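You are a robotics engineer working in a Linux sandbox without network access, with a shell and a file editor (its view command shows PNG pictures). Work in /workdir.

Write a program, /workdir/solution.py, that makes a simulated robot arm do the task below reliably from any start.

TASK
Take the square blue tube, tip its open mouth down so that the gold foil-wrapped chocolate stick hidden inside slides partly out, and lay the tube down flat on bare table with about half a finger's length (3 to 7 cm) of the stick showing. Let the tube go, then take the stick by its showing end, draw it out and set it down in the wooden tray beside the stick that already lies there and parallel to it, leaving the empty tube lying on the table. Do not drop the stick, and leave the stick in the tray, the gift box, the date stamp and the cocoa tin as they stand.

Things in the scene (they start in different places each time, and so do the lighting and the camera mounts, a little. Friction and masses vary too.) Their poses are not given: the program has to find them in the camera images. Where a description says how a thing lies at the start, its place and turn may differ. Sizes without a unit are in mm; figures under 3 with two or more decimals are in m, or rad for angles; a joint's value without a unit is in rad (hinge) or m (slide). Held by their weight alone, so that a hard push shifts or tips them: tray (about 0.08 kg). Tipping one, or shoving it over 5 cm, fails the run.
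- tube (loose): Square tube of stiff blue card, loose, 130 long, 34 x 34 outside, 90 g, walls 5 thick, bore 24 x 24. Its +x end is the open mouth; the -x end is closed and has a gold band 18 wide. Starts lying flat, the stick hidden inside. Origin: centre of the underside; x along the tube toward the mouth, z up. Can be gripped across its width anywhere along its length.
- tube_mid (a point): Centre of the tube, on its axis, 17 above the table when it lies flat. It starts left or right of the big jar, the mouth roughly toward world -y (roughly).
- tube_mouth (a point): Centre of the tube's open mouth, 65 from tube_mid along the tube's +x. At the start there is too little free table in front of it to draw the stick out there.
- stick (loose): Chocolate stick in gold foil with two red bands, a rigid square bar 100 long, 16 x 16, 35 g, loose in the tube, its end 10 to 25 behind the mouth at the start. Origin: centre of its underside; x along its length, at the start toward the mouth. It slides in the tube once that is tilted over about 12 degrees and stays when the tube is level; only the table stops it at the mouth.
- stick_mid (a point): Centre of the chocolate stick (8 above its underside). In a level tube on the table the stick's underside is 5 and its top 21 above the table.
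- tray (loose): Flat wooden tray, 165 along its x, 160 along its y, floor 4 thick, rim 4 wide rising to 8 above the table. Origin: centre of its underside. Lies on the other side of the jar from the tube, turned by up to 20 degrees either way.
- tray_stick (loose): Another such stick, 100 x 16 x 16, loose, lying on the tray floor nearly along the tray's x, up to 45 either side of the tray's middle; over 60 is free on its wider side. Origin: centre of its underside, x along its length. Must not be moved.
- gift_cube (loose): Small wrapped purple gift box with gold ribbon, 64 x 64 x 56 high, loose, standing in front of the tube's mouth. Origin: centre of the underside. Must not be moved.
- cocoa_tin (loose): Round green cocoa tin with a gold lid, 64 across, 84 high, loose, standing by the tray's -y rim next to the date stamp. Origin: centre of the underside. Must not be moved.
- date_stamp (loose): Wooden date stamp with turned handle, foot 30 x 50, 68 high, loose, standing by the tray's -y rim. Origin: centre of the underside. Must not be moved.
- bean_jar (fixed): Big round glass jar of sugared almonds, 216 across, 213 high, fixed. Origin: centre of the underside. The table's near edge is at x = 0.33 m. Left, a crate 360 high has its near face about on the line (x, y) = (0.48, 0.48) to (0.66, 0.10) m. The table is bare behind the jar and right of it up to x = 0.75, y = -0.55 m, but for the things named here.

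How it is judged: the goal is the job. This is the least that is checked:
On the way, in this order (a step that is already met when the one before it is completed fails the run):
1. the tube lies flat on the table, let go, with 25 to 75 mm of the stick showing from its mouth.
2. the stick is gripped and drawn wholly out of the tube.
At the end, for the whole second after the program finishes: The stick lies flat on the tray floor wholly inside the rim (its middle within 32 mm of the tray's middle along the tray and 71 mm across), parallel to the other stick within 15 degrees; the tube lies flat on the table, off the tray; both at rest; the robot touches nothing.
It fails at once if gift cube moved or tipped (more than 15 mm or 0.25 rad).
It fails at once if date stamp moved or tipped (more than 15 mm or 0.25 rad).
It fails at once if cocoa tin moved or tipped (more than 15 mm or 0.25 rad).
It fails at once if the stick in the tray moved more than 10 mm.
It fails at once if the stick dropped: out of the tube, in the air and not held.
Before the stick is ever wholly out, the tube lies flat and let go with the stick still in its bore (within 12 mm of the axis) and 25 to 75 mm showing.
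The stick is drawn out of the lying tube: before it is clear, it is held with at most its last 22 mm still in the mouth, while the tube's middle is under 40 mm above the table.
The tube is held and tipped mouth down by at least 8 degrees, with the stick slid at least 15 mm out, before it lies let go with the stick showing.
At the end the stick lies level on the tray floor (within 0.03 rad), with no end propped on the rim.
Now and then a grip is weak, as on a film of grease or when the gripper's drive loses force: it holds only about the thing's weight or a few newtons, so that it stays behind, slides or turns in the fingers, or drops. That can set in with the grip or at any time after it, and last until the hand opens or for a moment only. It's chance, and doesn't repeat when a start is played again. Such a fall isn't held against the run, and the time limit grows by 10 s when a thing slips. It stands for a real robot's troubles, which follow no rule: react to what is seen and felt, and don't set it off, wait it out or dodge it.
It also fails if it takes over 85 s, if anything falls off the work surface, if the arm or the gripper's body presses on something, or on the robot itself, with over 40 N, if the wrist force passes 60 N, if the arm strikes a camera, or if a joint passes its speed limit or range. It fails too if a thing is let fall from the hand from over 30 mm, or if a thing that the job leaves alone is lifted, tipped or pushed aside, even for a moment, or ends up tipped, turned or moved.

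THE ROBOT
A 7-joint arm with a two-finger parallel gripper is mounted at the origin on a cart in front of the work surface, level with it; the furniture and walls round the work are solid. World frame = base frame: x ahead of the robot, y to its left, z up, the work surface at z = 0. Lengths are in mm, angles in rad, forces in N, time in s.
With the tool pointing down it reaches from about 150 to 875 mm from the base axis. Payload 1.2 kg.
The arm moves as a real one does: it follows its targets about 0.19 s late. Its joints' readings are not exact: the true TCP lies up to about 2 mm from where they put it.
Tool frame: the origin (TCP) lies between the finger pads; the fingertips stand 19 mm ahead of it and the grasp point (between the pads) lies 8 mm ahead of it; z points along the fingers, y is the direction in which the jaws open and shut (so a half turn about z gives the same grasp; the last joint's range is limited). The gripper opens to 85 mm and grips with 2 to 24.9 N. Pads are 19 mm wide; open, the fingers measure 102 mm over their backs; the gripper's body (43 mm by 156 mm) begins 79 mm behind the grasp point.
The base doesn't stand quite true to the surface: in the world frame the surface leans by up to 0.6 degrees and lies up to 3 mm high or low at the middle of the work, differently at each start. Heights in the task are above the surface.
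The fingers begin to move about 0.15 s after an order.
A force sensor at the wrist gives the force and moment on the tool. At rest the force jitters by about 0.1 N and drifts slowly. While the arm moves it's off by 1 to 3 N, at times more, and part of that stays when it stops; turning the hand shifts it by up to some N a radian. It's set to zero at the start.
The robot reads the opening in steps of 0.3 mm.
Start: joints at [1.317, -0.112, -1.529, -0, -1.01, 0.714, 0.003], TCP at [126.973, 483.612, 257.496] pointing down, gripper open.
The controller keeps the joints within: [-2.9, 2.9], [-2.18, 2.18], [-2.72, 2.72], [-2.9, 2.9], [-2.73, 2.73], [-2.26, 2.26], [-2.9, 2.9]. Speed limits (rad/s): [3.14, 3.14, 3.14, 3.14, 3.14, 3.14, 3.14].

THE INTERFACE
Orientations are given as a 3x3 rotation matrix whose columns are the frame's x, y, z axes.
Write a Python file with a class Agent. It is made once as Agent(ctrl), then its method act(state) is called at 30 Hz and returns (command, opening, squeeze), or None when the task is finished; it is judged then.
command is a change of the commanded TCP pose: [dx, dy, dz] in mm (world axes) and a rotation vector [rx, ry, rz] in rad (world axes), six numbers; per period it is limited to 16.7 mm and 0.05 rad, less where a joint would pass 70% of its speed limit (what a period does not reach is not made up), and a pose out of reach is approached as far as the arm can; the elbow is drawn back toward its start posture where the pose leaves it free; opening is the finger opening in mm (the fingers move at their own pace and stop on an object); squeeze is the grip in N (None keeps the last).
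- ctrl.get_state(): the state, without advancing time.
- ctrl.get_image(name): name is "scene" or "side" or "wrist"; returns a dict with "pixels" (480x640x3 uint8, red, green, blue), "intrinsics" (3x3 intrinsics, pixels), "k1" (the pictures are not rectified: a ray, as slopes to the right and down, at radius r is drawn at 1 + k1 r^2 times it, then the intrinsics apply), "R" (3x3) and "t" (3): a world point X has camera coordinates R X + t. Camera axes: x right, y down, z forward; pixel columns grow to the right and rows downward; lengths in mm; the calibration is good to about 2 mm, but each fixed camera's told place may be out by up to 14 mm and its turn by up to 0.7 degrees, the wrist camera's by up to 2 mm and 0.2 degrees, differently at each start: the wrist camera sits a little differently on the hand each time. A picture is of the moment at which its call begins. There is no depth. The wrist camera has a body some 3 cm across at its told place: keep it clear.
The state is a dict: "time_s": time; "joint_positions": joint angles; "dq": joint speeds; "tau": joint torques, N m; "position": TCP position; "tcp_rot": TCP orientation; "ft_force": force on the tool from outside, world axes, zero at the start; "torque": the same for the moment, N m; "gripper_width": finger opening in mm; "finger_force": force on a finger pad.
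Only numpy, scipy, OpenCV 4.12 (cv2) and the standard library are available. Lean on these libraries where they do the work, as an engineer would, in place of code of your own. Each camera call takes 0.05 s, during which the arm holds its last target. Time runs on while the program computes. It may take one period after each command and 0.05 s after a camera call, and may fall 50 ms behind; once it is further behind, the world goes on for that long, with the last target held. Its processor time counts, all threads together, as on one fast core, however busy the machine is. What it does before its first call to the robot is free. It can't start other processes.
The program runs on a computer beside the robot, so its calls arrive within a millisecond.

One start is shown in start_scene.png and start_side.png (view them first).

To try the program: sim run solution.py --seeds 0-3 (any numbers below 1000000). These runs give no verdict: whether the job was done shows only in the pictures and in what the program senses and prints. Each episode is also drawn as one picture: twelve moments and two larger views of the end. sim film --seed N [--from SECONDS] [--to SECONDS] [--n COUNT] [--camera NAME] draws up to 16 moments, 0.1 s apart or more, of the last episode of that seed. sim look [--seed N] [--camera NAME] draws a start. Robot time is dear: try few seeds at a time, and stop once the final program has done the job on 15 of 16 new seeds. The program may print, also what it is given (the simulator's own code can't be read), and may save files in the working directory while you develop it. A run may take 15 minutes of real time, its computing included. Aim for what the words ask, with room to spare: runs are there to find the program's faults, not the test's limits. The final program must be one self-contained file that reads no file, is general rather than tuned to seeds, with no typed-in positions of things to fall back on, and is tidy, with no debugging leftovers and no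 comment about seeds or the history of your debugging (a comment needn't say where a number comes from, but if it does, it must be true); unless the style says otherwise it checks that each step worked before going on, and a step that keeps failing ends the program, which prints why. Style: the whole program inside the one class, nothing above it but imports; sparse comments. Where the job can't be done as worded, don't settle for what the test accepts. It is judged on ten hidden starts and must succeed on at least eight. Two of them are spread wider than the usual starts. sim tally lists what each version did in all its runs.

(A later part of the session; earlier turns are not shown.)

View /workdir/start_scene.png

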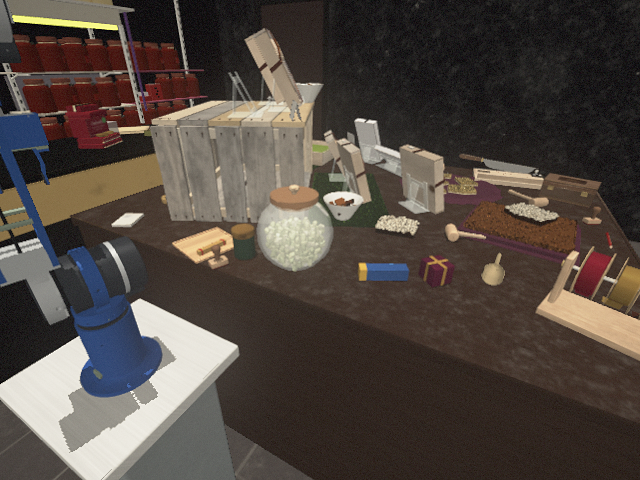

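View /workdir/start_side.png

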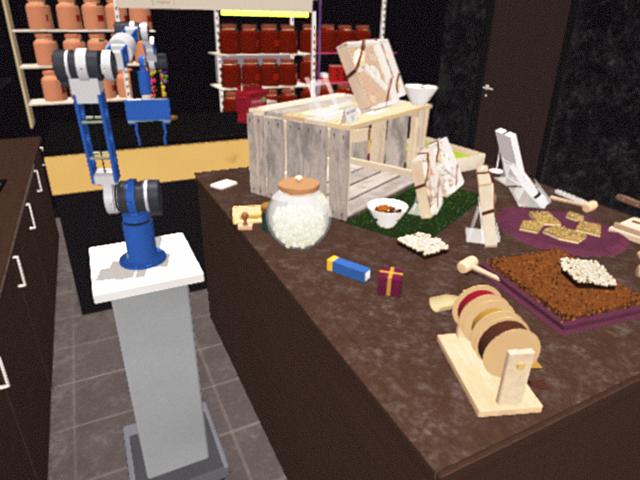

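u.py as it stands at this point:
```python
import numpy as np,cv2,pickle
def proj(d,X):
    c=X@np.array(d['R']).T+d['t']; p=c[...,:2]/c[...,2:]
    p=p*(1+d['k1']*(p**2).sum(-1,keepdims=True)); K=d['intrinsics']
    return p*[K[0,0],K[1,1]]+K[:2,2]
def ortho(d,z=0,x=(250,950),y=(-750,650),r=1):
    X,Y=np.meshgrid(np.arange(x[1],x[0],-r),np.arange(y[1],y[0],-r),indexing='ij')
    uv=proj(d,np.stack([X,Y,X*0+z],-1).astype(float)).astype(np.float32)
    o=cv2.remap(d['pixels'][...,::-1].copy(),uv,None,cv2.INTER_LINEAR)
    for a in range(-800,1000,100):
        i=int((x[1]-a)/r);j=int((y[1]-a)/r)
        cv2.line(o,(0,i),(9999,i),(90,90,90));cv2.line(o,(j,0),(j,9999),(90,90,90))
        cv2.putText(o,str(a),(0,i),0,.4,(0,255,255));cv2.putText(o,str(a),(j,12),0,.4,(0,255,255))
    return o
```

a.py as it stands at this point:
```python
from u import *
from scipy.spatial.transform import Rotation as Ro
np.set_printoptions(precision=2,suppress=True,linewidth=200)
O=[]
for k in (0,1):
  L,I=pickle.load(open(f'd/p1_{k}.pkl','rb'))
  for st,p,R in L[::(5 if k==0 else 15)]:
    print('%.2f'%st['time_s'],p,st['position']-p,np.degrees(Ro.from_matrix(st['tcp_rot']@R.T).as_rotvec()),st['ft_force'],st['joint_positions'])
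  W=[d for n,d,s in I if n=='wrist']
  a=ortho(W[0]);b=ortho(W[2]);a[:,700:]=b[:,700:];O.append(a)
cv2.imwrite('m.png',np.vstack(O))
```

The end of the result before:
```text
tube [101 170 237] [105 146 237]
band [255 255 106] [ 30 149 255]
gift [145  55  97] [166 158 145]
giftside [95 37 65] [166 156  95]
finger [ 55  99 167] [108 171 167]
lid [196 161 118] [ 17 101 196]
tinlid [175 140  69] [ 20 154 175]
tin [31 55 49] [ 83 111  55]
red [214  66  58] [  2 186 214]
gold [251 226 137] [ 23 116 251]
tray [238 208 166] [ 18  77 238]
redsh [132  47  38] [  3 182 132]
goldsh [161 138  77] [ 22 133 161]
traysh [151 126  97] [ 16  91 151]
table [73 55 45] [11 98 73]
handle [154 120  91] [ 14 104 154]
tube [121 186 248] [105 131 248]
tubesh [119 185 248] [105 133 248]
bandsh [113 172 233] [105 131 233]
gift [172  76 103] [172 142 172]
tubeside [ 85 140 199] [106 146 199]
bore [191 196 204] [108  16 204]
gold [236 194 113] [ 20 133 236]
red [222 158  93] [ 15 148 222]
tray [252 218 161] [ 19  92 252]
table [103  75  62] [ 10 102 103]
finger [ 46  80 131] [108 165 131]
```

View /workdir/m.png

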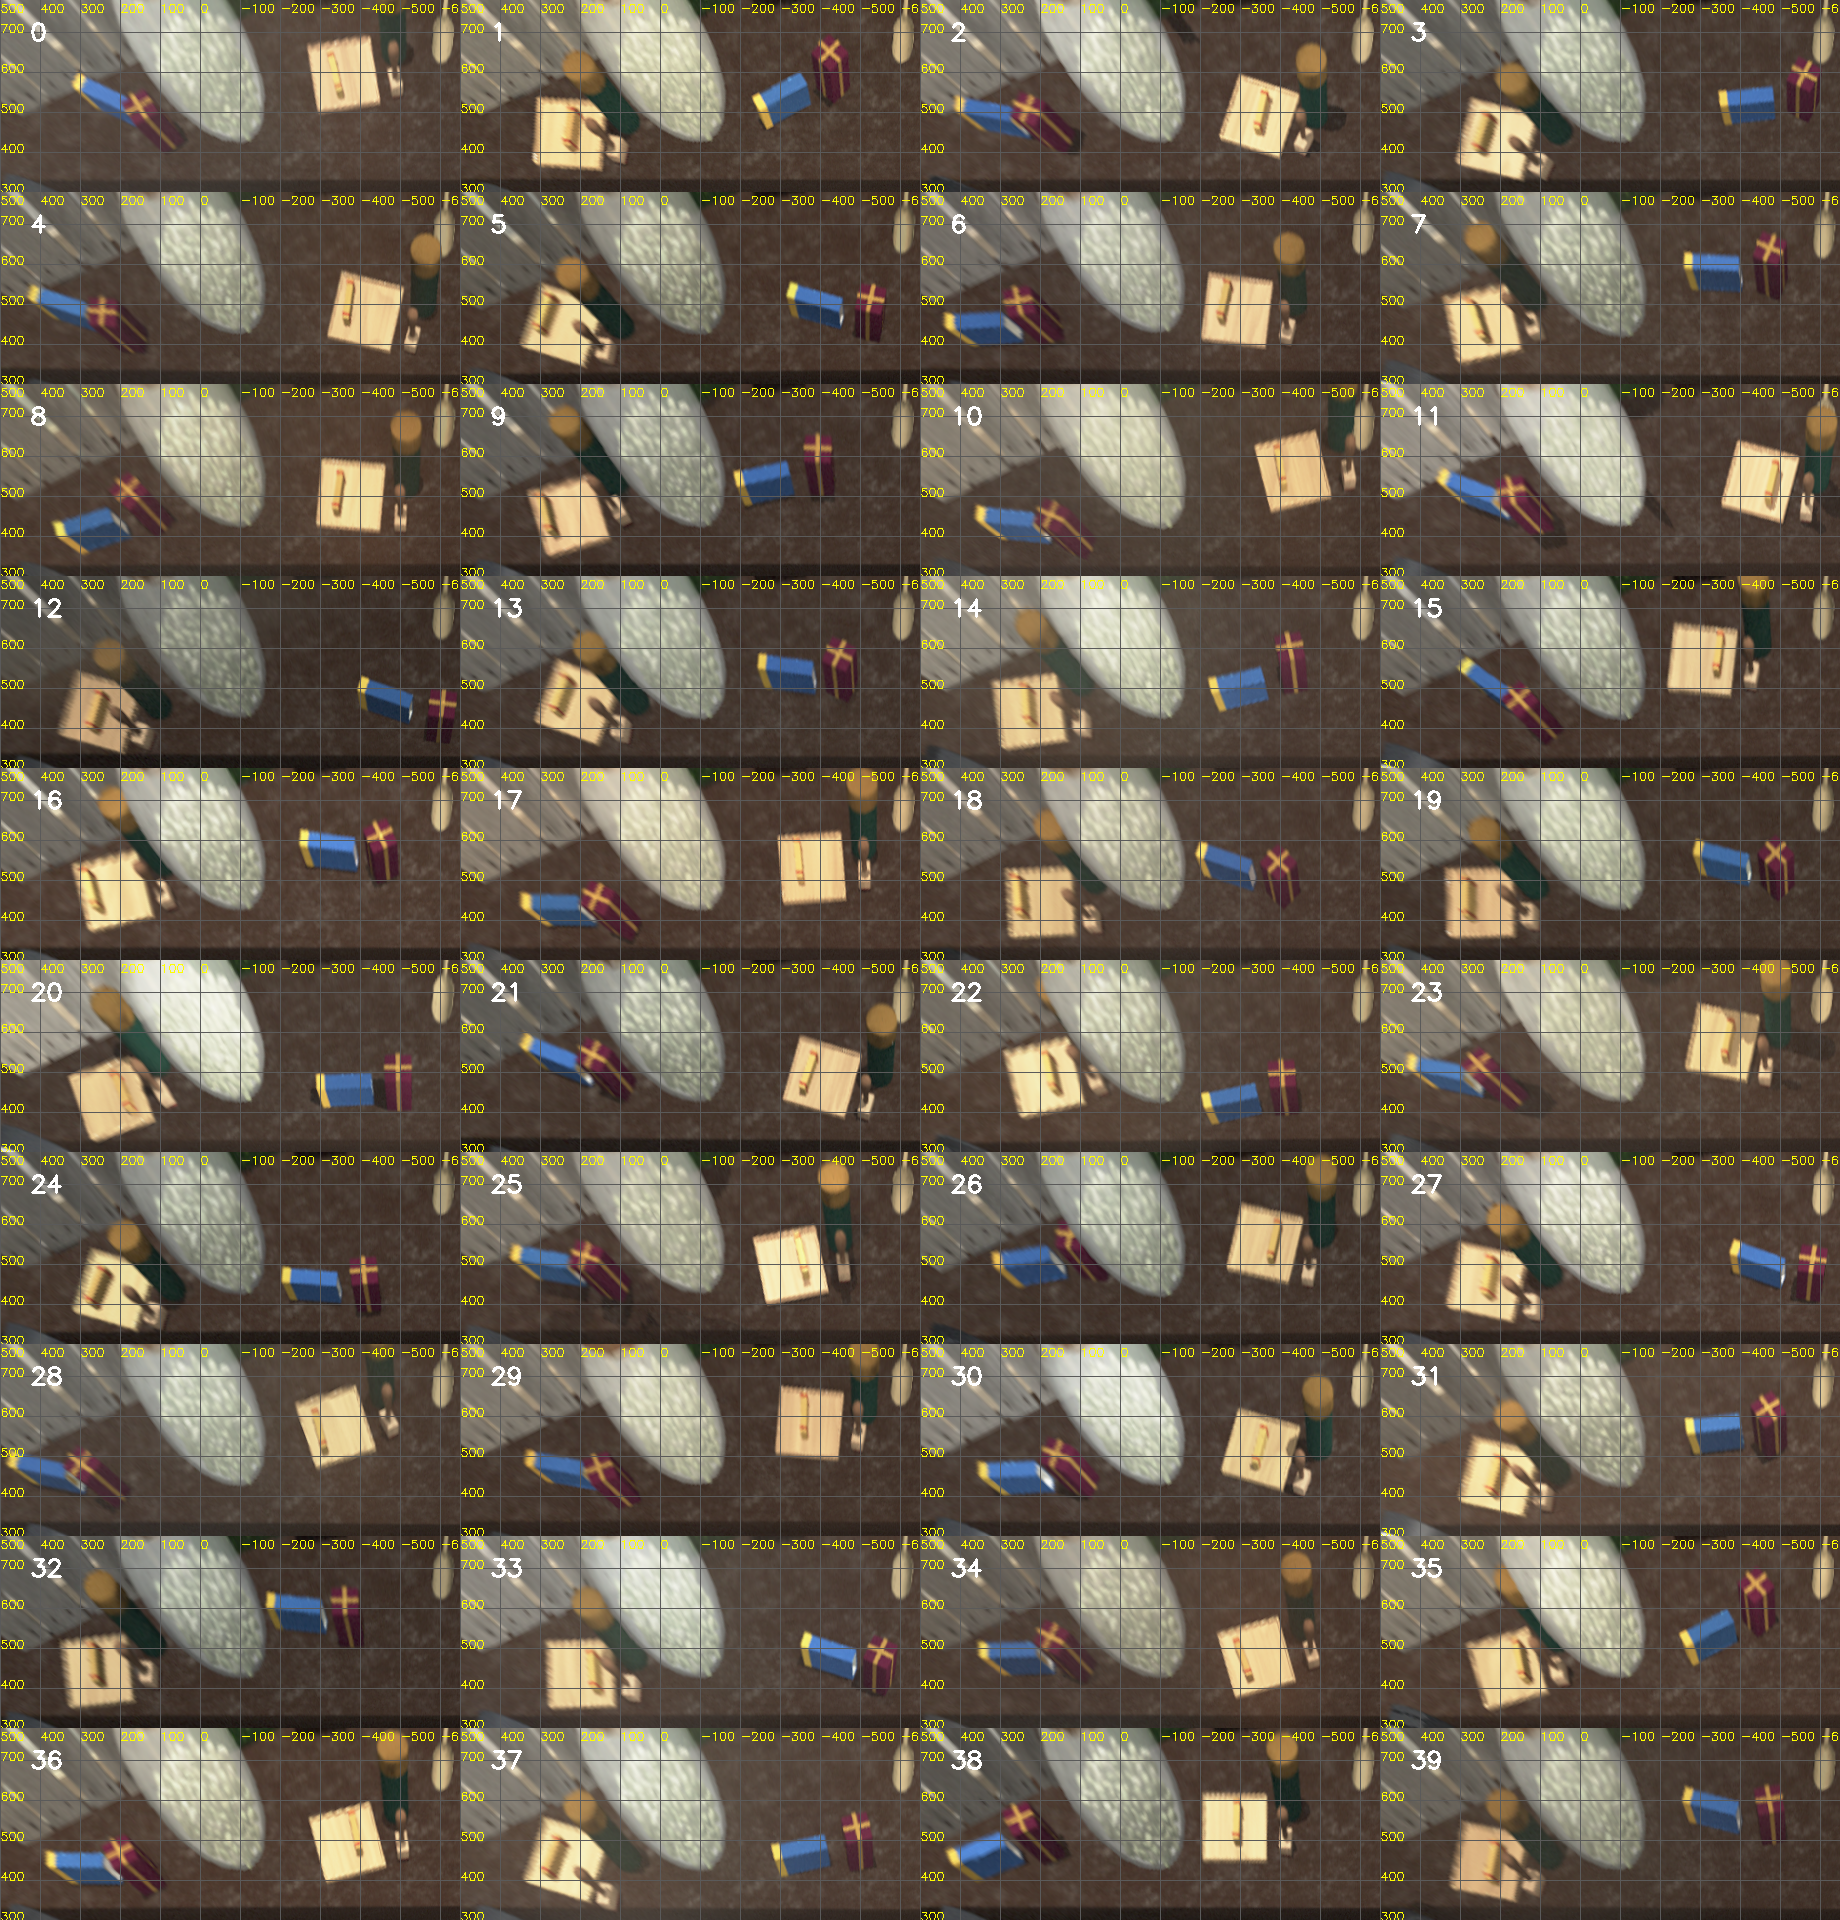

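```bash
cd /workdir; cat > solution.py <<'E'
from itertools import combinations, product

import cv2
import numpy as np
from scipy.ndimage import uniform_filter1d
from scipy.optimize import least_squares
from scipy.spatial.transform import Rotation


class Agent:
    """Tips the stick partly out of the tube, draws it out and lays it in the tray.

    A pose is (x, y, z, yaw, pitch, roll). The hand's frame is at the grasp point,
    x toward the wrist camera, z up the fingers; positive pitch dips its x.
    Steps that take time are generators yielding one command per period.
    """

    class Failure(Exception):
        pass

    RATE = 30
    FLIP = np.diag([-1.0, 1.0, -1.0])
    GRASP_AHEAD = 8
    OPEN = 85
    TABLE_X, TABLE_Y = (330, 750), (-550, 540)
    CRATE = np.array([[480.0, 480.0], [660.0, 100.0]])
    SURVEY = np.array([[325, 260, 295, 0.1, -0.35, 0],
                       [410, -70, 315, 0, -0.35, 0],
                       [380, -380, 295, 0, -0.35, 0]])
    BAND = 40          # stick's middle to each red band
    SHOW = 56          # just over half, so the stick can be held near its balance point
    TUBE_GRIP = 10     # ahead of the middle: a tube that turns in the fingers goes mouth up
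    STICK_GRIP = 9     # ahead of the stick's middle
    LEAN = -0.1        # hand's pitch relative to the stick; keeps the camera off the crate
    SQUEEZE = 20

    def __init__(self, ctrl):
        cv2.setNumThreads(1)
        self.ctrl = ctrl
        self.state = ctrl.get_state()
        self.pose = self.measured()
        self.opening, self.squeeze = self.OPEN, self.SQUEEZE
        self.load = np.zeros((0, 3))
        self.posts = {}    # obstacles as upright cylinders (x, y, radius, height)
        self.tube = self.tray = self.other = None
        view = self.picture()
        self.camera = self.local(self.pose, view["eye"])
        _, labels = cv2.connectedComponents(self.colour(view, "blue"))
        hand = np.isin(labels, labels[-1][labels[-1] > 0])
        hand[int(0.88 * len(hand)):] = True
        self.open_hand = cv2.dilate(hand.astype(np.uint8), np.ones((11, 11)))
        self.steps = self.job()

    def act(self, state):
        self.state = state
        try:
            return next(self.steps), self.opening, self.squeeze
        except StopIteration:
            print("Done: the stick lies in the tray.")
        except self.Failure as why:
            print(f"Stopped: {why}.")
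        return None

    # The job

    def job(self):
        yield from self.survey()
        showing = yield from self.expose_stick()
        stick = None
        for _ in range(5):
            if stick is None:
                grip = yield from self.draw_stick(showing)
            else:
                grip = yield from self.pick_stick(stick)
            if grip is not None:
                yield from self.deliver(grip)
            elif stick is None:
                showing = yield from self.inspect_tube()
                if 20 < showing < 98:
                    continue
            stick = yield from self.search_stick()
            if self.well_placed(stick):
                return
        raise self.Failure("the stick could not be brought into the tray")

    def survey(self):
        views = []
        for pose in self.SURVEY:
            yield from self.move(pose, speed=400)
            views.append((yield from self.look()))
        left, middle, right = views
        self.posts["jar"] = (*self.find_jar(middle), 108, 213)
        for tube_view, tray_view in ((left, right), (right, left)):
            self.tube, sticks = self.find_tube(tube_view), self.find_sticks(tray_view)
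            if self.tube is not None and sticks:
                break
        else:
            raise self.Failure("the tube and the stick in the tray were not both seen")
        self.other = sticks[0]
        self.tray = self.find_tray(tray_view)
        self.posts["gift"] = (*self.find_blob(tube_view, "purple", self.tube, 30), 47, 58)
        self.posts["tin"] = (*self.find_blob(tray_view, "green", self.tray, 20), 40, 84)

    def expose_stick(self):
        showing = yield from self.inspect_tube()
        self.tilt = 0.44
        for _ in range(5):
            if showing > 68:
                yield from self.push_stick_back(showing)
            else:
                yield from self.pour(showing)
            showing = yield from self.inspect_tube()
            if showing > 98:
                raise self.Failure("the stick came wholly out before the tube was laid down")
            if 33 <= showing <= 68 and self.site_room(self.tube, self.draw_cloud()) > 0:
                return showing
        raise self.Failure("the tube could not be laid down with 3 to 7 cm of stick showing")

    def inspect_tube(self):
        """Measures the lying tube from close above; returns how much of the stick shows."""
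        self.posts = {k: v for k, v in self.posts.items() if not k.startswith("tube")}
        for _ in range(4):
            yield from self.travel(self.shifted(self.tube_grasp(), z=75))
            yield from self.set_fingers(self.OPEN)
            view = yield from self.look()
            tube = self.find_tube(view)
            if tube is None:
                self.tube = yield from self.search(self.find_tube, "tube")
                continue
            moved = np.linalg.norm(tube[:2] - self.tube[:2])
            turned = abs(self.wrap(tube[3] - self.tube[3]))
            self.tube = tube
            if moved < 15 and turned < 0.2:
                return self.showing(view, tube, 17)
        raise self.Failure("the tube's pose could not be measured")

    def pour(self, showing):
        site, grasp = self.choose_site(), self.tube_grasp()
        aside = abs(self.local(self.tube, grasp[:3])[1])
        self.opening = min(self.OPEN, 58 + 2 * aside)
        yield from self.move(grasp, speed=120)
        if (yield from self.grip(34)):
            held = self.measured()
            mouth = self.local(held, self.world(self.tube, [65, 0, 5])) * [1, 0, 1]
            mark = self.mouth_row(self.picture())
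            self.load = mouth + self.box((-130, showing), (-17, 17), (-5, 29), 5)
            yield from self.move(self.shifted(self.pose, z=12), speed=60)
            yield from self.wait(0.2)
            if self.tube_firm(mark):
                above = self.shifted(site, x=65 - mouth[0], z=17 - mouth[2])
                yield from self.travel(above, margin=8, stop=lambda: not self.holds(34))
                self.tube = self.shifted(self.pose, x=mouth[0] - 65)
                self.tube[2] = site[2]
            if self.holds(34):
                flat = yield from self.touch_down(held[2])
                if self.tube_firm(mark):
                    yield from self.tip(flat, mouth, mark, showing)
        yield from self.release(58)
        yield from self.move(self.pose + [0, 0, 45, 0, 0, 0], speed=150)
        self.opening = self.OPEN

    def tip(self, flat, mouth, mark, showing):
        """Lets the stick slide against the table, backs the tube off it, and levels the tube."""
        def hand(angle, out, dip=0.0):
            height = max(7.5, out * np.sin(angle) - dip)
            pose = self.shifted(flat, x=mouth[0] + self.SHOW - out * np.cos(angle),
                                z=mouth[2] - 5 + height)
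            pose[4] = angle
            return self.shifted(pose, *-mouth)

        def lost():
            return not self.holds(34)

        out = max(30, showing)
        yield from self.move(hand(0, out), speed=80)
        yield from self.move(*[hand(a, out) for a in np.linspace(0, self.tilt, 8)],
                             turn=0.45, stop=lost)
        for _ in range(3):
            view = yield from self.look()
            if not self.tube_firm(mark, view):
                break
            showing = self.showing(view, self.shifted(self.pose, *(mouth - [65, 0, 5])), 21)
            if showing < 12:
                self.tilt = min(self.tilt + 0.1, 0.65)
            elif showing > self.SHOW - 4:
                break
            else:
                out = min(out + self.SHOW - showing, self.SHOW + 10)
            yield from self.move(hand(self.tilt, out), speed=40, turn=0.45, stop=lost)
        if not lost():
            angles = np.linspace(self.pose[4], 0, 10)
            yield from self.move(*[hand(a, out, 2) for a in angles], turn=0.45, stop=lost)
        if not lost():
            yield from self.touch_down(flat[2])

    def push_stick_back(self, showing):
        start = self.facing(self.shifted(self.tube, x=65 + showing + 20, z=17))
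        self.opening = 4
        yield from self.travel(self.shifted(start, z=45))
        yield from self.set_fingers(4)
        yield from self.move(start, speed=80)
        yield from self.move(self.shifted(start, x=self.SHOW - showing - 10), speed=30)
        yield from self.move(self.shifted(self.pose, x=6), speed=30)
        yield from self.move(self.shifted(self.pose, z=60), speed=120)

    def draw_stick(self, showing):
        """Returns how far ahead of its middle the stick is held, or None if it is not held."""
        reach = max(showing - 50 + self.STICK_GRIP, 15)
        droop = 5 / showing if showing > 51 else 0
        grasp = self.facing(self.shifted(self.tube, x=65 + reach, z=19 - reach * droop))
        grasp[4] = droop + self.LEAN
        axis = np.array([np.cos(grasp[3]), np.sin(grasp[3]), 0, 0, 0, 0])
        up = np.array([0, 0, 1.0, 0, 0, 0])
        self.opening = 40
        yield from self.move(grasp + 45 * up, speed=200)
        yield from self.move(grasp, speed=80)
        if (yield from self.grip(16)):
            start = self.pose + 1.5 * up
            yield from self.move(start, start + (112 - showing) * axis, speed=60,
                                 stop=lambda: not self.holds(16))
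            yield from self.wait(0.2)
            grip = reach + 50 - showing
            if self.holds(16) and self.stick_slant(grip) is not None:
                return grip
        yield from self.release(40)
        yield from self.move(self.pose + 55 * up, speed=150)
        return None

    def pick_stick(self, stick):
        self.note_tube()
        options = []
        for turn, grip, lean in product((0, np.pi), (0, 9, -9, 18, -18), (self.LEAN, -0.3)):
            pose = self.facing(self.shifted(stick + [0, 0, 0, turn, 0, 0], x=grip, z=15))
            pose[4] = lean
            room = min(self.room(self.world(pose, self.hand_cloud(30))), 8)
            if abs(self.twist(pose)) < 2.75:
                options.append((room - 0.1 * abs(grip) + 10 * lean - 0.3 * abs(pose[3]), pose, grip, room))
        _, grasp, grip, room = max(options, key=lambda option: option[0])
        if room < -8:
            raise self.Failure("the stick lies where the hand cannot get at it")
        self.opening = 30
        yield from self.travel(grasp + [0, 0, 50, 0, 0, 0])
        yield from self.move(grasp + [0, 0, 4, 0, 0, 0], speed=80)
        floor = yield from self.touch_down(grasp[2] - 4)
        yield from self.move(floor + [0, 0, 3, 0, 0, 0])
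        if (yield from self.grip(16)):
            return grip
        yield from self.release(30)
        yield from self.move(self.pose + [0, 0, 110, 0, 0, 0], speed=150)
        return None

    def deliver(self, grip):
        def lost():
            return not self.holds(16)

        self.note_tube()
        # The lowest points allow for a stick that swings down in the fingers.
        self.load = np.vstack([self.box((-50 - grip, 50 - grip), (-8, 8), (-8, 8), 4),
                               self.box((-10, 10), (-8, 8), (-50 - abs(grip), 0))])
        hover = self.choose_place(grip) + [0, 0, 75, 0, 0, 0]
        yield from self.travel(hover, via=self.behind_jar(hover), stop=lost)
        if not lost():
            self.refine_tray((yield from self.look()))
            place = self.choose_place(grip)
            # A slanting stick is swung down flat about its low end.
            arm = 50 + grip
            heading = np.array([np.cos(place[3]), np.sin(place[3])])
            arc = [place + np.r_[arm * (np.cos(a) - 1) * heading, 9 + arm * np.sin(a), 0, 0, 0]
                   for a in np.linspace(self.stick_slant(grip) or 0, 0, 6)]
            yield from self.move(arc[0], speed=110, stop=lost)
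            self.squeeze = 6
            if not lost():
                yield from self.move(*arc, speed=50, stop=lost)
            if not lost():
                yield from self.touch_down(place[2])
        yield from self.release(26)
        yield from self.move(self.pose + [0, 0, max(0, 130 - self.pose[2]), 0, 0, 0], speed=130)

    def search_stick(self):
        def find(view):
            return next(iter(self.find_sticks(view)), None)

        stick = yield from self.search(find, "stick")
        if self.well_placed(stick):
            return stick
        yield from self.travel(self.viewpoint(stick, 130))
        return (yield from self.search(find, "stick"))

    def search(self, find, name):
        yield from self.set_fingers(self.OPEN)
        found = find((yield from self.look()))
        poses = sorted(self.SURVEY, key=lambda pose: abs(pose[1] - self.pose[1]))
        for pose in [self.viewpoint(self.pose, 250), *poses]:
            if found is None:
                yield from self.travel(pose)
                found = find((yield from self.look()))
        if found is None:
            raise self.Failure(f"the {name} is nowhere to be seen")
        return found

    def well_placed(self, stick):
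        corners = self.local(self.tray, self.world(stick, self.box((-50, 50), (-8, 8), (0, 0))))
        inside = np.all(np.abs(corners[:, :2]) < [76, 73])
        apart = abs(self.local(self.other, stick[:3])[1]) > 15
        return inside and apart and abs(np.sin(stick[3] - self.other[3])) < 0.15

    # Gripping

    def set_fingers(self, opening):
        self.opening = opening
        for _ in range(2 * self.RATE):
            if abs(self.state["gripper_width"] - opening) < 2:
                break
            yield np.zeros(6)

    def grip(self, width):
        yield from self.wait(0.15)
        self.opening, self.squeeze = 0, self.SQUEEZE
        widths = []
        while len(widths) < 12 or (np.ptp(widths[-6:]) > 0.4 and len(widths) < 2 * self.RATE):
            widths.append(self.state["gripper_width"])
            yield np.zeros(6)
        return self.holds(width) and self.state["finger_force"] > 0.4 * self.SQUEEZE

    def release(self, opening):
        self.load = np.zeros((0, 3))
        self.squeeze = self.SQUEEZE
        yield from self.set_fingers(opening)

    def holds(self, width):
        return abs(self.state["gripper_width"] - width) < 5

    def tube_firm(self, mark, view=None):
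        return (self.holds(34) and self.state["finger_force"] > 0.4 * self.SQUEEZE
                and abs(self.mouth_row(view or self.picture()) - mark) < 6)

    # Motion

    def measured(self):
        tool = np.asarray(self.state["tcp_rot"])
        point = self.state["position"] + self.GRASP_AHEAD * tool[:, 2]
        return self.facing(np.r_[point, Rotation.from_matrix(tool @ self.FLIP).as_euler("ZYX")])

    def step(self, pose):
        turn = Rotation.from_matrix(self.axes(pose) @ self.axes(self.pose).T).as_rotvec()
        command = np.r_[pose[:3] - self.pose[:3], turn]
        self.pose = np.array(pose)
        return command

    def wait(self, seconds):
        for _ in range(round(seconds * self.RATE)):
            yield np.zeros(6)

    def move(self, *poses, speed=200, turn=1.2, stop=None):
        path = np.array([self.pose, *poses])
        legs = np.diff(path, axis=0)
        spans = np.maximum(np.linalg.norm(legs[:, :3], axis=1) / speed,
                           np.linalg.norm(legs[:, 3:], axis=1) / turn)
        knots = np.r_[0, np.cumsum(spans + 1e-6)] * self.RATE
        ramp = 6 if speed > 200 else 4 if knots[-1] > 1 else 0
        ticks = np.arange(1 - ramp, knots[-1] + ramp + 1)
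        track = np.column_stack([np.interp(ticks, knots, column) for column in path.T])
        for pose in uniform_filter1d(track, 2 * ramp + 1, axis=0, mode="nearest"):
            if stop and stop():
                return
            yield self.step(pose)

    def travel(self, goal, via=(), margin=15, stop=None):
        """Goes to goal at the lowest height that clears everything, bending round the crate."""
        corners = np.array([self.pose[:2], *via, goal[:2]])
        run = np.r_[0, np.cumsum(np.linalg.norm(np.diff(corners, axis=0), axis=1) + 1e-6)]
        path = np.linspace(self.pose, goal, 25)
        for k in (0, 1):
            path[:, k] = np.interp(np.linspace(0, run[-1], len(path)), run, corners[:, k])
        cloud = np.vstack([self.hand_cloud(max(self.opening, self.state["gripper_width"])), self.load])
        gaps = self.crate_gap(self.world(path, cloud)).min(axis=-1)
        wanted = np.linspace(min(gaps[0], 12), min(gaps[-1], 12), len(path))
        path[:, :2] += np.maximum(wanted - gaps, 0)[:, None] * self.crate_axes()[0]
        path[:, 2] = max(self.pose[2], goal[2])
        while path[0, 2] < 300 and self.post_gap(self.world(path, cloud)).min() < margin:
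            path[:, 2] += 15
        if path[0, 2] > self.pose[2] + 20 and self.pose[2] < 60:
            yield from self.move(self.pose + [0, 0, 20, 0, 0, 0], speed=120, stop=stop)
        if path[0, 2] > goal[2] + 20 and goal[2] < 60:
            yield from self.move(*path, speed=250, stop=stop)
            yield from self.move(goal, speed=150, stop=stop)
        else:
            yield from self.move(*path, goal, speed=380 if path[0, 2] > 60 else 200, stop=stop)

    def touch_down(self, expected):
        """Lowers the hand until the wrist feels support; returns the pose of first touch."""
        rest = []
        for _ in range(9):
            yield np.zeros(6)
            rest.append(self.state["ft_force"][2])
        pushes = [0, 0, 0]
        while min(pushes[-3:]) < 2.5:
            if self.pose[2] < expected - 16:
                raise self.Failure("no surface was felt under the hand")
            yield self.step(self.pose - [0, 0, 0.35, 0, 0, 0])
            pushes.append(self.state["ft_force"][2] - np.mean(rest[-3:]))
        touch = self.pose.copy()
        touch[2] = self.measured()[2] + 0.3
        yield self.step(touch)
        yield from self.wait(0.15)
        return touch

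    def look(self):
        yield from self.wait(0.4)
        for _ in range(self.RATE):
            if np.abs(self.state["dq"]).max() < 0.03:
                break
            yield np.zeros(6)
        self.pose = self.measured()
        return self.picture()

    # Planning

    def hand_cloud(self, opening):
        half = opening / 2 + 9
        return np.vstack([self.box((-10, 10), (-half, half), (-11, 70)),
                          self.box((-78, 78), (-22, 22), (79, 150), 5)[:, [1, 0, 2]],
                          self.box((-40, 40), (-40, 40), (300, 300))[::2],
                          self.camera + self.box((-16, 16), (-16, 16), (-16, 16))])

    def draw_cloud(self):
        """Points swept by hand and stick in drawing it out, in the tube's frame."""
        hands = np.array([[x, 0, 18, 0, 0, 0] for x in (80, 192 - self.SHOW)])
        return np.vstack([*self.world(hands, self.hand_cloud(40)),
                          self.box((65, 180), (-10, 10), (0, 0), 5)[::2]])

    def crate_axes(self):
        along = (self.CRATE[0] - self.CRATE[1]) / np.linalg.norm(self.CRATE[0] - self.CRATE[1])
        return np.array([[-along[1], along[0]], along])

    def crate_gap(self, points):
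        return ((points[..., :2] - self.CRATE[0]) @ self.crate_axes().T - [0, 30]).max(axis=-1)

    def post_gap(self, points):
        x, y, z = np.moveaxis(points, -1, 0)
        return np.min([np.maximum(np.sqrt((x - px) ** 2 + (y - py) ** 2) - radius, z - height)
                       for px, py, radius, height in self.posts.values()], axis=0)

    def edge_gap(self, points):
        x, y = points[..., 0], points[..., 1]
        return np.min([x - self.TABLE_X[0], self.TABLE_X[1] - x,
                       y - self.TABLE_Y[0], self.TABLE_Y[1] - y], axis=0)

    def room(self, points):
        return np.minimum(self.crate_gap(points), self.post_gap(points)).min(axis=-1)

    def site_room(self, sites, cloud):
        low = self.world(sites, cloud[cloud[:, 2] < 1])
        # The tray together with the strip where the stamp and the tin stand.
        by_tray = np.abs(self.local(self.tray, low)[..., :2] - [0, -55]) - [90, 140]
        bare = np.minimum(self.edge_gap(low), by_tray.max(axis=-1)).min(axis=-1)
        return np.minimum(bare, self.room(self.world(sites, cloud)))

    def note_tube(self):
        for x in (-50, -25, 0, 25, 50):
            self.posts[f"tube{x}"] = (*self.world(self.tube, [x, 0, 0])[:2], 21, 34)

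    def tube_grasp(self):
        """Across the tube, off-centre between the jaws if the hand's body needs the room."""
        poses = np.array([self.facing(self.shifted(self.tube, x=self.TUBE_GRIP, y=y, z=19))
                          for y in (0, -4, 4, -8, 8, -12, 12, -16, 16)])
        twist = self.twist(poses[0])
        poses[:, 3] += np.clip(twist, -2.82, 2.82) - twist
        room = self.room(self.world(poses, self.hand_cloud(60)))
        return poses[np.argmax(np.minimum(room, 5))]

    def choose_site(self):
        """The nearest lying pose for the tube with room to tip it and to draw the stick."""
        grid = np.meshgrid(np.arange(*self.TABLE_X, 15), np.arange(*self.TABLE_Y, 15), self.tube[2],
                           self.tube[3] + np.arange(24) * np.pi / 12, 0, 0)
        sites = self.facing(np.stack(grid, axis=-1).reshape(-1, 6))
        shift = np.linalg.norm(sites[:, :2] - self.tube[:2], axis=1)
        sites = sites[(np.abs(self.twist(sites)) < 2.55) & (shift < 350)]
        line = self.world(sites, self.box((-65, 180), (0, 0), (0, 0), 5)[::4])
        keep = ((self.edge_gap(line).min(axis=1) > 15) & (self.room(line) > 15)
                & (np.linalg.norm(line, axis=-1).max(axis=1) < 780))
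        sites, line = sites[keep], line[keep]
        tipped = np.array([25, 0, 60, 0, 0.5, 0])
        cloud = np.vstack([self.draw_cloud(), self.box((-65, 100), (-17, 17), (0, 0), 6)[::2],
                           self.hand_cloud(60) + [self.TUBE_GRIP, 0, 19],
                           self.world(tipped, self.hand_cloud(34)),
                           self.world(tipped + [25, 0, -12, 0, 0, 0], self.hand_cloud(34))])
        room = self.site_room(sites, cloud)
        if not np.any(room > 4):
            raise self.Failure("there is no bare table with room to draw the stick")
        cost = (0.03 * np.linalg.norm(sites[:, :2] - self.tube[:2], axis=1)
                + 2.5 * np.abs(sites[:, 3] - self.facing(self.tube)[3])
                + 0.2 * np.maximum(self.TABLE_X[0] + 70 - line[..., 0].min(axis=1), 0)
                - np.minimum(room, 25) + 100 * (room <= 4))
        return sites[np.argmin(cost)]

    def choose_place(self, grip):
        """The hand's pose with the stick on the tray floor beside the other."""
        middle = -self.local(self.tray, self.other[:3])[0]
        side, gap, along, roll = np.array(list(product(
            (-1, 1), (33, 36, 40, 44), (0, -8, 8, -15, 15), (0, 0.08, 0.16, 0.24)))).T
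        sticks = self.world(self.other, np.column_stack([middle + along, side * gap, 0 * gap]))
        poses = np.column_stack([sticks + self.axes(self.other) @ [grip, 0, 14],
                                 self.other[3] + 0 * gap, self.LEAN + 0 * gap, roll])
        room = self.room(self.world(poses, self.hand_cloud(26)))
        across = np.abs(self.local(self.tray, sticks)[:, 1])
        cost = (0.4 * np.abs(gap - 40) + 0.12 * np.abs(along) + 50 * roll + 0.05 * across
                + 2 * np.maximum(across - 50, 0) - np.minimum(room, 12))
        return poses[np.argmin(cost)]

    def behind_jar(self, goal):
        x, y, radius, _ = self.posts["jar"]
        if (self.pose[1] - y) * (goal[1] - y) > 0:
            return ()
        angles = np.linspace(0.9, -0.9, 5) * np.sign(self.pose[1] - y)
        return [x, y] + (radius + 70) * np.column_stack([np.cos(angles), np.sin(angles)])

    def viewpoint(self, target, height):
        pose = np.array([target[0] - 0.25 * height - 20, target[1], height, 0, -0.2, 0])
        cloud = self.hand_cloud(self.OPEN)
        pose[:2] += max(12 - self.crate_gap(self.world(pose, cloud)).min(), 0) * self.crate_axes()[0]
        while self.post_gap(self.world(pose, cloud)).min() < 20:
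            pose[2] += 15
        return pose

    # Vision

    def picture(self):
        view = {key: np.asarray(value) for key, value in self.ctrl.get_image("wrist").items()}
        view["eye"] = -view["R"].T @ view["t"]
        view["hsv"] = cv2.cvtColor(view["pixels"], cv2.COLOR_RGB2HSV)
        return view

    @staticmethod
    def colour(view, name):
        first, last, saturation, value = {
            "blue": (97, 122, 60, 45), "gold": (18, 36, 95, 90), "red": (177, 8, 125, 85),
            "purple": (150, 176, 85, 35), "green": (65, 96, 50, 15)}[name]
        hsv = view["hsv"]
        mask = cv2.inRange(hsv, (first, saturation, value), (last if first < last else 180, 255, 255))
        if first > last:
            mask |= cv2.inRange(hsv, (0, saturation, value), (last, 255, 255))
        return mask // 255

    @staticmethod
    def project(view, points):
        seen = points @ view["R"].T + view["t"]
        slopes = seen[..., :2] / seen[..., 2:]
        slopes = slopes * (1 + view["k1"] * np.minimum((slopes ** 2).sum(axis=-1, keepdims=True), 3))
        return slopes * np.diag(view["intrinsics"])[:2] + view["intrinsics"][:2, 2]

    def on_plane(self, view, pixels, height, frame=np.zeros(6)):
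        """Where the pixels' rays meet the plane z = height, in the given frame."""
        pixels = np.asarray(pixels, float).reshape(-1, 1, 2)
        if not len(pixels):
            return np.zeros((0, 3))
        slopes = cv2.undistortPoints(pixels, view["intrinsics"], np.array([view["k1"], 0, 0, 0]))[:, 0]
        rays = np.column_stack([slopes, np.ones(len(slopes))]) @ view["R"] @ self.axes(frame)
        eye = self.local(frame, view["eye"])
        return eye + rays * (height - eye[2]) / rays[:, 2:]

    def sample(self, view, image, points):
        where = self.project(view, points).astype(np.float32)
        return cv2.remap(image.astype(np.float32), where.reshape(len(where), -1, 2), None,
                         cv2.INTER_LINEAR, borderMode=cv2.BORDER_REPLICATE)

    def find_blob(self, view, name, near, height):
        mask = cv2.morphologyEx(self.colour(view, name), cv2.MORPH_OPEN, np.ones((2, 2)))
        points = self.on_plane(view, np.argwhere(mask > self.open_hand)[:, ::-1], height)[:, :2]
        points = points[np.linalg.norm(points - near[:2], axis=1) < 220]
        if len(points) < 20:
            raise self.Failure(f"nothing {name} was seen where it should stand")
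        points = points[np.linalg.norm(points - np.median(points, axis=0), axis=1) < 70]
        return cv2.minEnclosingCircle(points.astype(np.float32))[0]

    def match_outline(self, view, frame, height, inside):
        """Score and centre of the best bright shape near frame; inside is its signed depth."""
        def grid(half):
            return np.meshgrid(*[np.arange(-half, half + 1, 2.0)] * 2, indexing="ij")

        x, y = grid(230)
        points = self.world(frame, np.column_stack([x.ravel(), y.ravel(), np.zeros(x.size)]))
        points[:, 2] = height
        plan = np.log(10 + self.sample(view, view["pixels"][..., 1], points.reshape(*x.shape, 3)))
        depth = inside(*grid(130))
        edge = np.where(np.abs(depth) < 8, np.clip(depth, -1, 1), 0).astype(np.float32)
        edge = np.where(edge > 0, edge / edge[edge > 0].sum(), -edge / edge[edge < 0].sum())
        _, score, _, (j, i) = cv2.minMaxLoc(cv2.matchTemplate(plan, edge, cv2.TM_CCORR))
        return score, self.shifted(frame, x=2 * i - 100, y=2 * j - 100)

    def find_jar(self, view):
        below = np.r_[view["eye"][:2], np.zeros(4)]
        score, jar = self.match_outline(view, below, 110, lambda x, y: 109 - np.hypot(x, y))
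        if score < 0.2:
            raise self.Failure("the jar was not seen")
        return jar[:2]

    def find_tray(self, view):
        def inside(x, y):
            return np.minimum(82.5 - np.abs(x), 80 - np.abs(y))

        score, tray = max((self.match_outline(view, self.other + [0, 0, -4, turn, 0, 0], 7, inside)
                           for turn in np.linspace(-0.16, 0.16, 9)), key=lambda match: match[0])
        if score < 0.3:
            raise self.Failure("the tray was not seen")
        return tray

    def refine_tray(self, view):
        errors = self.bands(view, 15, self.other)[:, :2] - [self.BAND, 0]
        errors = errors[np.linalg.norm(errors, axis=1) < 12]
        if len(errors):
            shift = self.shifted(self.other, *errors[0]) - self.other
            self.other, self.tray = self.other + shift, self.tray + shift

    def find_tube(self, view):
        """Fits the outline of the tube's blue part; the gold band tells its ends apart."""
        blue = cv2.morphologyEx(self.colour(view, "blue") & (1 - self.open_hand),
                                cv2.MORPH_OPEN, np.ones((3, 3)))
        contours, _ = cv2.findContours(blue, cv2.RETR_EXTERNAL, cv2.CHAIN_APPROX_NONE)
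        if not contours:
            return None
        outline = max(contours, key=cv2.contourArea)[::3, 0]
        (x, y), (a, b), angle = cv2.minAreaRect(self.on_plane(view, outline, 25)[:, :2].astype(np.float32))
        hidden = cv2.dilate(self.open_hand, np.ones((5, 5)), borderType=cv2.BORDER_CONSTANT, borderValue=1)
        outline = outline[hidden[outline[:, 1], outline[:, 0]] == 0]
        if max(a, b) < 70 or min(a, b) < 20 or len(outline) < 20:
            return None
        corners = self.box((-56, 56), (-17, 17), (0, 34))

        def misfit(guess):
            drawn = self.project(view, self.world(np.r_[guess, 0, 0], corners))
            hull = drawn[cv2.convexHull(drawn.astype(np.float32), returnPoints=False)[:, 0]]
            normals = (np.roll(hull, -1, axis=0) - hull)[:, ::-1] * [1, -1]
            normals /= np.linalg.norm(normals, axis=1, keepdims=True)
            outside = (outline @ normals.T - (hull * normals).sum(axis=1)).max(axis=1)
            return np.r_[outside + 0.5, 0.2 * guess[2]]

        guess = [x, y, 0, np.radians(angle + 90 * (a < b))]
        fit = least_squares(misfit, guess, loss="soft_l1", f_scale=0.5, x_scale=[1, 1, 2, 0.02], max_nfev=30)
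        tube = np.r_[fit.x, 0, 0]
        gold = self.colour(view, "gold")
        band = self.box((60, 70), (-12, 12), (34, 34), 4)
        ahead, behind = (self.sample(view, gold, self.world(tube, band * [end, 1, 1])).sum() for end in (1, -1))
        tube[3] += np.pi * (ahead > behind)
        tube[2] = np.clip(tube[2], -9, 9)
        return self.shifted(tube, x=-9)

    def mouth_row(self, view):
        blue = self.colour(view, "blue")
        return int(np.argmax(blue.sum(axis=1) > 50))

    def bands(self, view, height, frame=np.zeros(6)):
        """Centres of the red bands, taken to lie at the given height in the frame."""
        gift = cv2.morphologyEx(self.colour(view, "purple"), cv2.MORPH_OPEN, np.ones((4, 4)))
        red = self.colour(view, "red") & (1 - cv2.dilate(gift, np.ones((9, 9))))
        _, _, stats, centres = cv2.connectedComponentsWithStats(
            cv2.morphologyEx(red, cv2.MORPH_CLOSE, np.ones((3, 3))))
        points = self.on_plane(view, centres[1:], height, frame)
        depth = (self.world(frame, points) - view["eye"]) @ view["R"][2]
        area = stats[1:, cv2.CC_STAT_AREA] * (depth / view["intrinsics"][0, 0]) ** 2
        return points[(area > 15) & (area < 300)]

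    def showing(self, view, tube, height):
        x, y, _ = self.bands(view, height, tube).T
        x = x[(x > 60) & (x < 200) & (np.abs(y) < 16)]
        return x.max() + 50 - self.BAND - 65 if len(x) else 0

    def stick_slant(self, grip):
        """How far the held stick has swung nose up, or None if its front band is not seen."""
        view, hand = self.picture(), self.measured()
        hand[4] -= self.LEAN
        seen = self.bands(view, 2, hand)
        seen = seen[(np.abs(seen[:, 1]) < 8) & (np.abs(seen[:, 0]) < 65), 0]
        if not len(seen):
            return None
        angles = np.linspace(0, 1.4, 15)
        arm = self.BAND - grip
        swung = np.column_stack([arm * np.cos(angles) - 6 * np.sin(angles), 0 * angles,
                                 arm * np.sin(angles) + 6 * np.cos(angles) - 4])
        expected = self.on_plane(view, self.project(view, self.world(hand, swung)), 2, hand)[:, 0]
        return angles[np.argmin(np.abs(expected - seen.max()))]

    def find_sticks(self, view):
        """Lying sticks, as pairs of red bands with gold between, but for the known one."""
        bands = self.bands(view, 17)
        bands = bands[self.edge_gap(bands) > -60]
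        if self.other is not None:
            known = np.abs(self.local(self.other, bands)[:, :2]) - [self.BAND, 0]
            bands = bands[np.linalg.norm(known, axis=1) > 11]
        gold, sticks = self.colour(view, "gold"), []
        for a, b in combinations(bands[np.argsort(bands[:, 0])], 2):
            error = abs(np.linalg.norm(b - a) - 2 * self.BAND)
            if error < 9 and self.sample(view, gold, np.linspace(a, b, 14)[2:-2]).mean() > 0.5:
                sticks.append((error, np.r_[(a + b)[:2] / 2, 4, np.arctan2(*(b - a)[1::-1]), 0, 0]))
        return [stick for _, stick in sorted(sticks, key=lambda found: found[0])]

    # Geometry

    @staticmethod
    def axes(pose):
        return Rotation.from_euler("ZYX", pose[..., 3:]).as_matrix()

    def world(self, pose, points):
        origin = pose[:3] if pose.ndim == 1 else pose[:, None, :3]
        return np.asarray(points) @ np.swapaxes(self.axes(pose), -1, -2) + origin

    def local(self, pose, points):
        return (points - pose[:3]) @ self.axes(pose)

    def shifted(self, pose, x=0.0, y=0.0, z=0.0):
        return np.r_[self.world(pose, [x, y, z]), pose[3:]]

    @staticmethod
    def wrap(angle):
        return (angle + np.pi) % (2 * np.pi) - np.pi

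    def twist(self, pose):
        """The turn that a pose asks of the last joint."""
        return self.wrap(pose[..., 3] - np.arctan2(pose[..., 1], pose[..., 0]))

    def facing(self, pose):
        """The same pose with its yaw unwrapped to suit the last joint's range."""
        pose = np.array(pose, float)
        pose[..., 3] = np.arctan2(pose[..., 1], pose[..., 0]) + self.twist(pose)
        return pose

    @staticmethod
    def box(xs, ys, zs, count=2):
        return np.array(list(product(np.linspace(*xs, count), ys, zs)))
E
cat > off.py <<'E'
from u import *
import time
from solution import Agent
np.set_printoptions(precision=2,suppress=True,linewidth=200)
class C:
    def get_state(s): return s.st
    def get_image(s,n): return s.d
c=C(); c.st,D=pickle.load(open('d/p0.pkl','rb')); c.d=D['wrist']; A=Agent(c)
def V(d): c.d=d; return A.picture()
if __name__=='__main__':
  print(A.camera,A.pose)
  for k in (0,1):
    L,I=pickle.load(open(f'd/p1_{k}.pkl','rb'));W=[V(d) for n,d,s in I if n=='wrist']
    for r in (100,104,108,112,116): print(r,A.match_outline(W[1],np.r_[W[1]['eye'][:2],0,0,0,0],110,lambda x,y:r-np.hypot(x,y)))
    for i,v in enumerate(W):
        A.other=None
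        t=time.time();T=A.find_tube(v);t1=time.time();S=A.find_sticks(v)
        b=A.bands(v,19)
        print(k,i,'tube',T,'%.3f'%(t1-t),'sticks',S,len(b),np.linalg.norm(b[0]-b[-1]) if len(b) else 0)
        try:
          if T is not None: print('   gift',A.find_blob(v,'purple',T,30))
          if S: A.other=S[0];t=time.time();tr=A.find_tray(v);print('   tray',tr,time.time()-t,A.find_blob(v,'green',tr,20))
        except A.Failure as e: print(e)
E
python3 off.py
```

```text
[ 80.58   9.5  140.78] [125.98 481.1  244.84   1.31   0.01  -0.  ]
100 (0.3553408980369568, array([ 493.43, -109.56,    0.  ,    0.  ,    0.  ,    0.  ]))
104 (0.416576623916626, array([481.43, -89.56,   0.  ,   0.  ,   0.  ,   0.  ]))
108 (0.595504105091095, array([485.43, -97.56,   0.  ,   0.  ,   0.  ,   0.  ]))
112 (0.6778461933135986, array([487.43, -97.56,   0.  ,   0.  ,   0.  ,   0.  ]))
116 (0.39913949370384216, array([491.43, -93.56,   0.  ,   0.  ,   0.  ,   0.  ]))
0 0 tube [239.87 386.08   9.     2.53   0.     0.  ] 0.030 sticks [] 0 0
nothing purple was seen where it should stand
0 1 tube [382.76  67.83   9.     1.75   0.     0.  ] 0.025 sticks [array([ 587.54, -335.59,    4.  ,    0.22,    0.  ,    0.  ])] 2 79.61121160768236
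   gift (445.44970703125, 95.31266784667969)
   tray [ 600.59 -355.93    0.      0.14    0.      0.  ] 0.09291720390319824 (663.554443359375, -473.5035095214844)
0 2 tube [ 367.61 -199.54    9.      5.44    0.      0.  ] 0.027 sticks [array([ 590.56, -339.85,    4.  ,    0.22,    0.  ,    0.  ])] 2 80.44734833231179
nothing purple was seen where it should stand
0 3 tube [ 466.45 -226.15    9.      1.68    0.      0.  ] 0.021 sticks [array([ 589.56, -340.36,    4.  ,    0.23,    0.  ,    0.  ])] 2 80.69987834435284
nothing purple was seen where it should stand
0 4 tube [ 631.86 -245.96    9.      0.1     0.      0.  ] 0.021 sticks [array([ 591.44, -337.42,    4.  ,    0.22,    0.  ,    0.  ])] 2 80.82499709928034
nothing purple was seen where it should stand
0 5 tube [702.81 140.82  -9.     0.28   0.     0.  ] 0.028 sticks [array([ 592.26, -338.93,    4.  ,    0.23,    0.  ,    0.  ])] 2 80.8688605643806
nothing purple was seen where it should stand
100 (0.2869950830936432, array([ 495.95, -102.74,    0.  ,    0.  ,    0.  ,    0.  ]))
104 (0.3654467761516571, array([491.95, -98.74,   0.  ,   0.  ,   0.  ,   0.  ]))
108 (0.5470487475395203, array([487.95, -94.74,   0.  ,   0.  ,   0.  ,   0.  ]))
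112 (0.45576611161231995, array([485.95, -94.74,   0.  ,   0.  ,   0.  ,   0.  ]))
116 (0.26458224654197693, array([479.95, -98.74,   0.  ,   0.  ,   0.  ,   0.  ]))
1 0 tube [225.69 402.35   9.     5.64   0.     0.  ] 0.028 sticks [array([451.05, 216.94,   4.  ,  -0.15,   0.  ,   0.  ])] 2 80.1734647776494
nothing purple was seen where it should stand
1 1 tube [316.37 108.75   9.     2.3    0.     0.  ] 0.030 sticks [array([452.5 , 216.26,   4.  ,  -0.15,   0.  ,   0.  ])] 2 80.33447908725965
nothing purple was seen where it should stand
1 2 tube [ 369.56 -194.26    9.      5.45    0.      0.  ] 0.028 sticks [] 0 0
nothing purple was seen where it should stand
1 3 tube [ 398.79 -208.      9.      2.11    0.      0.  ] 0.026 sticks [] 0 0
nothing purple was seen where it should stand
1 4 tube [ 636.88 -249.38    9.      0.08    0.      0.  ] 0.024 sticks [] 0 0
   gift (581.027099609375, -431.13104248046875)
1 5 tube [ 518.41 -306.85   -1.31    5.22    0.      0.  ] 0.011 sticks [] 0 0
   gift (582.9947509765625, -391.30072021484375)
```

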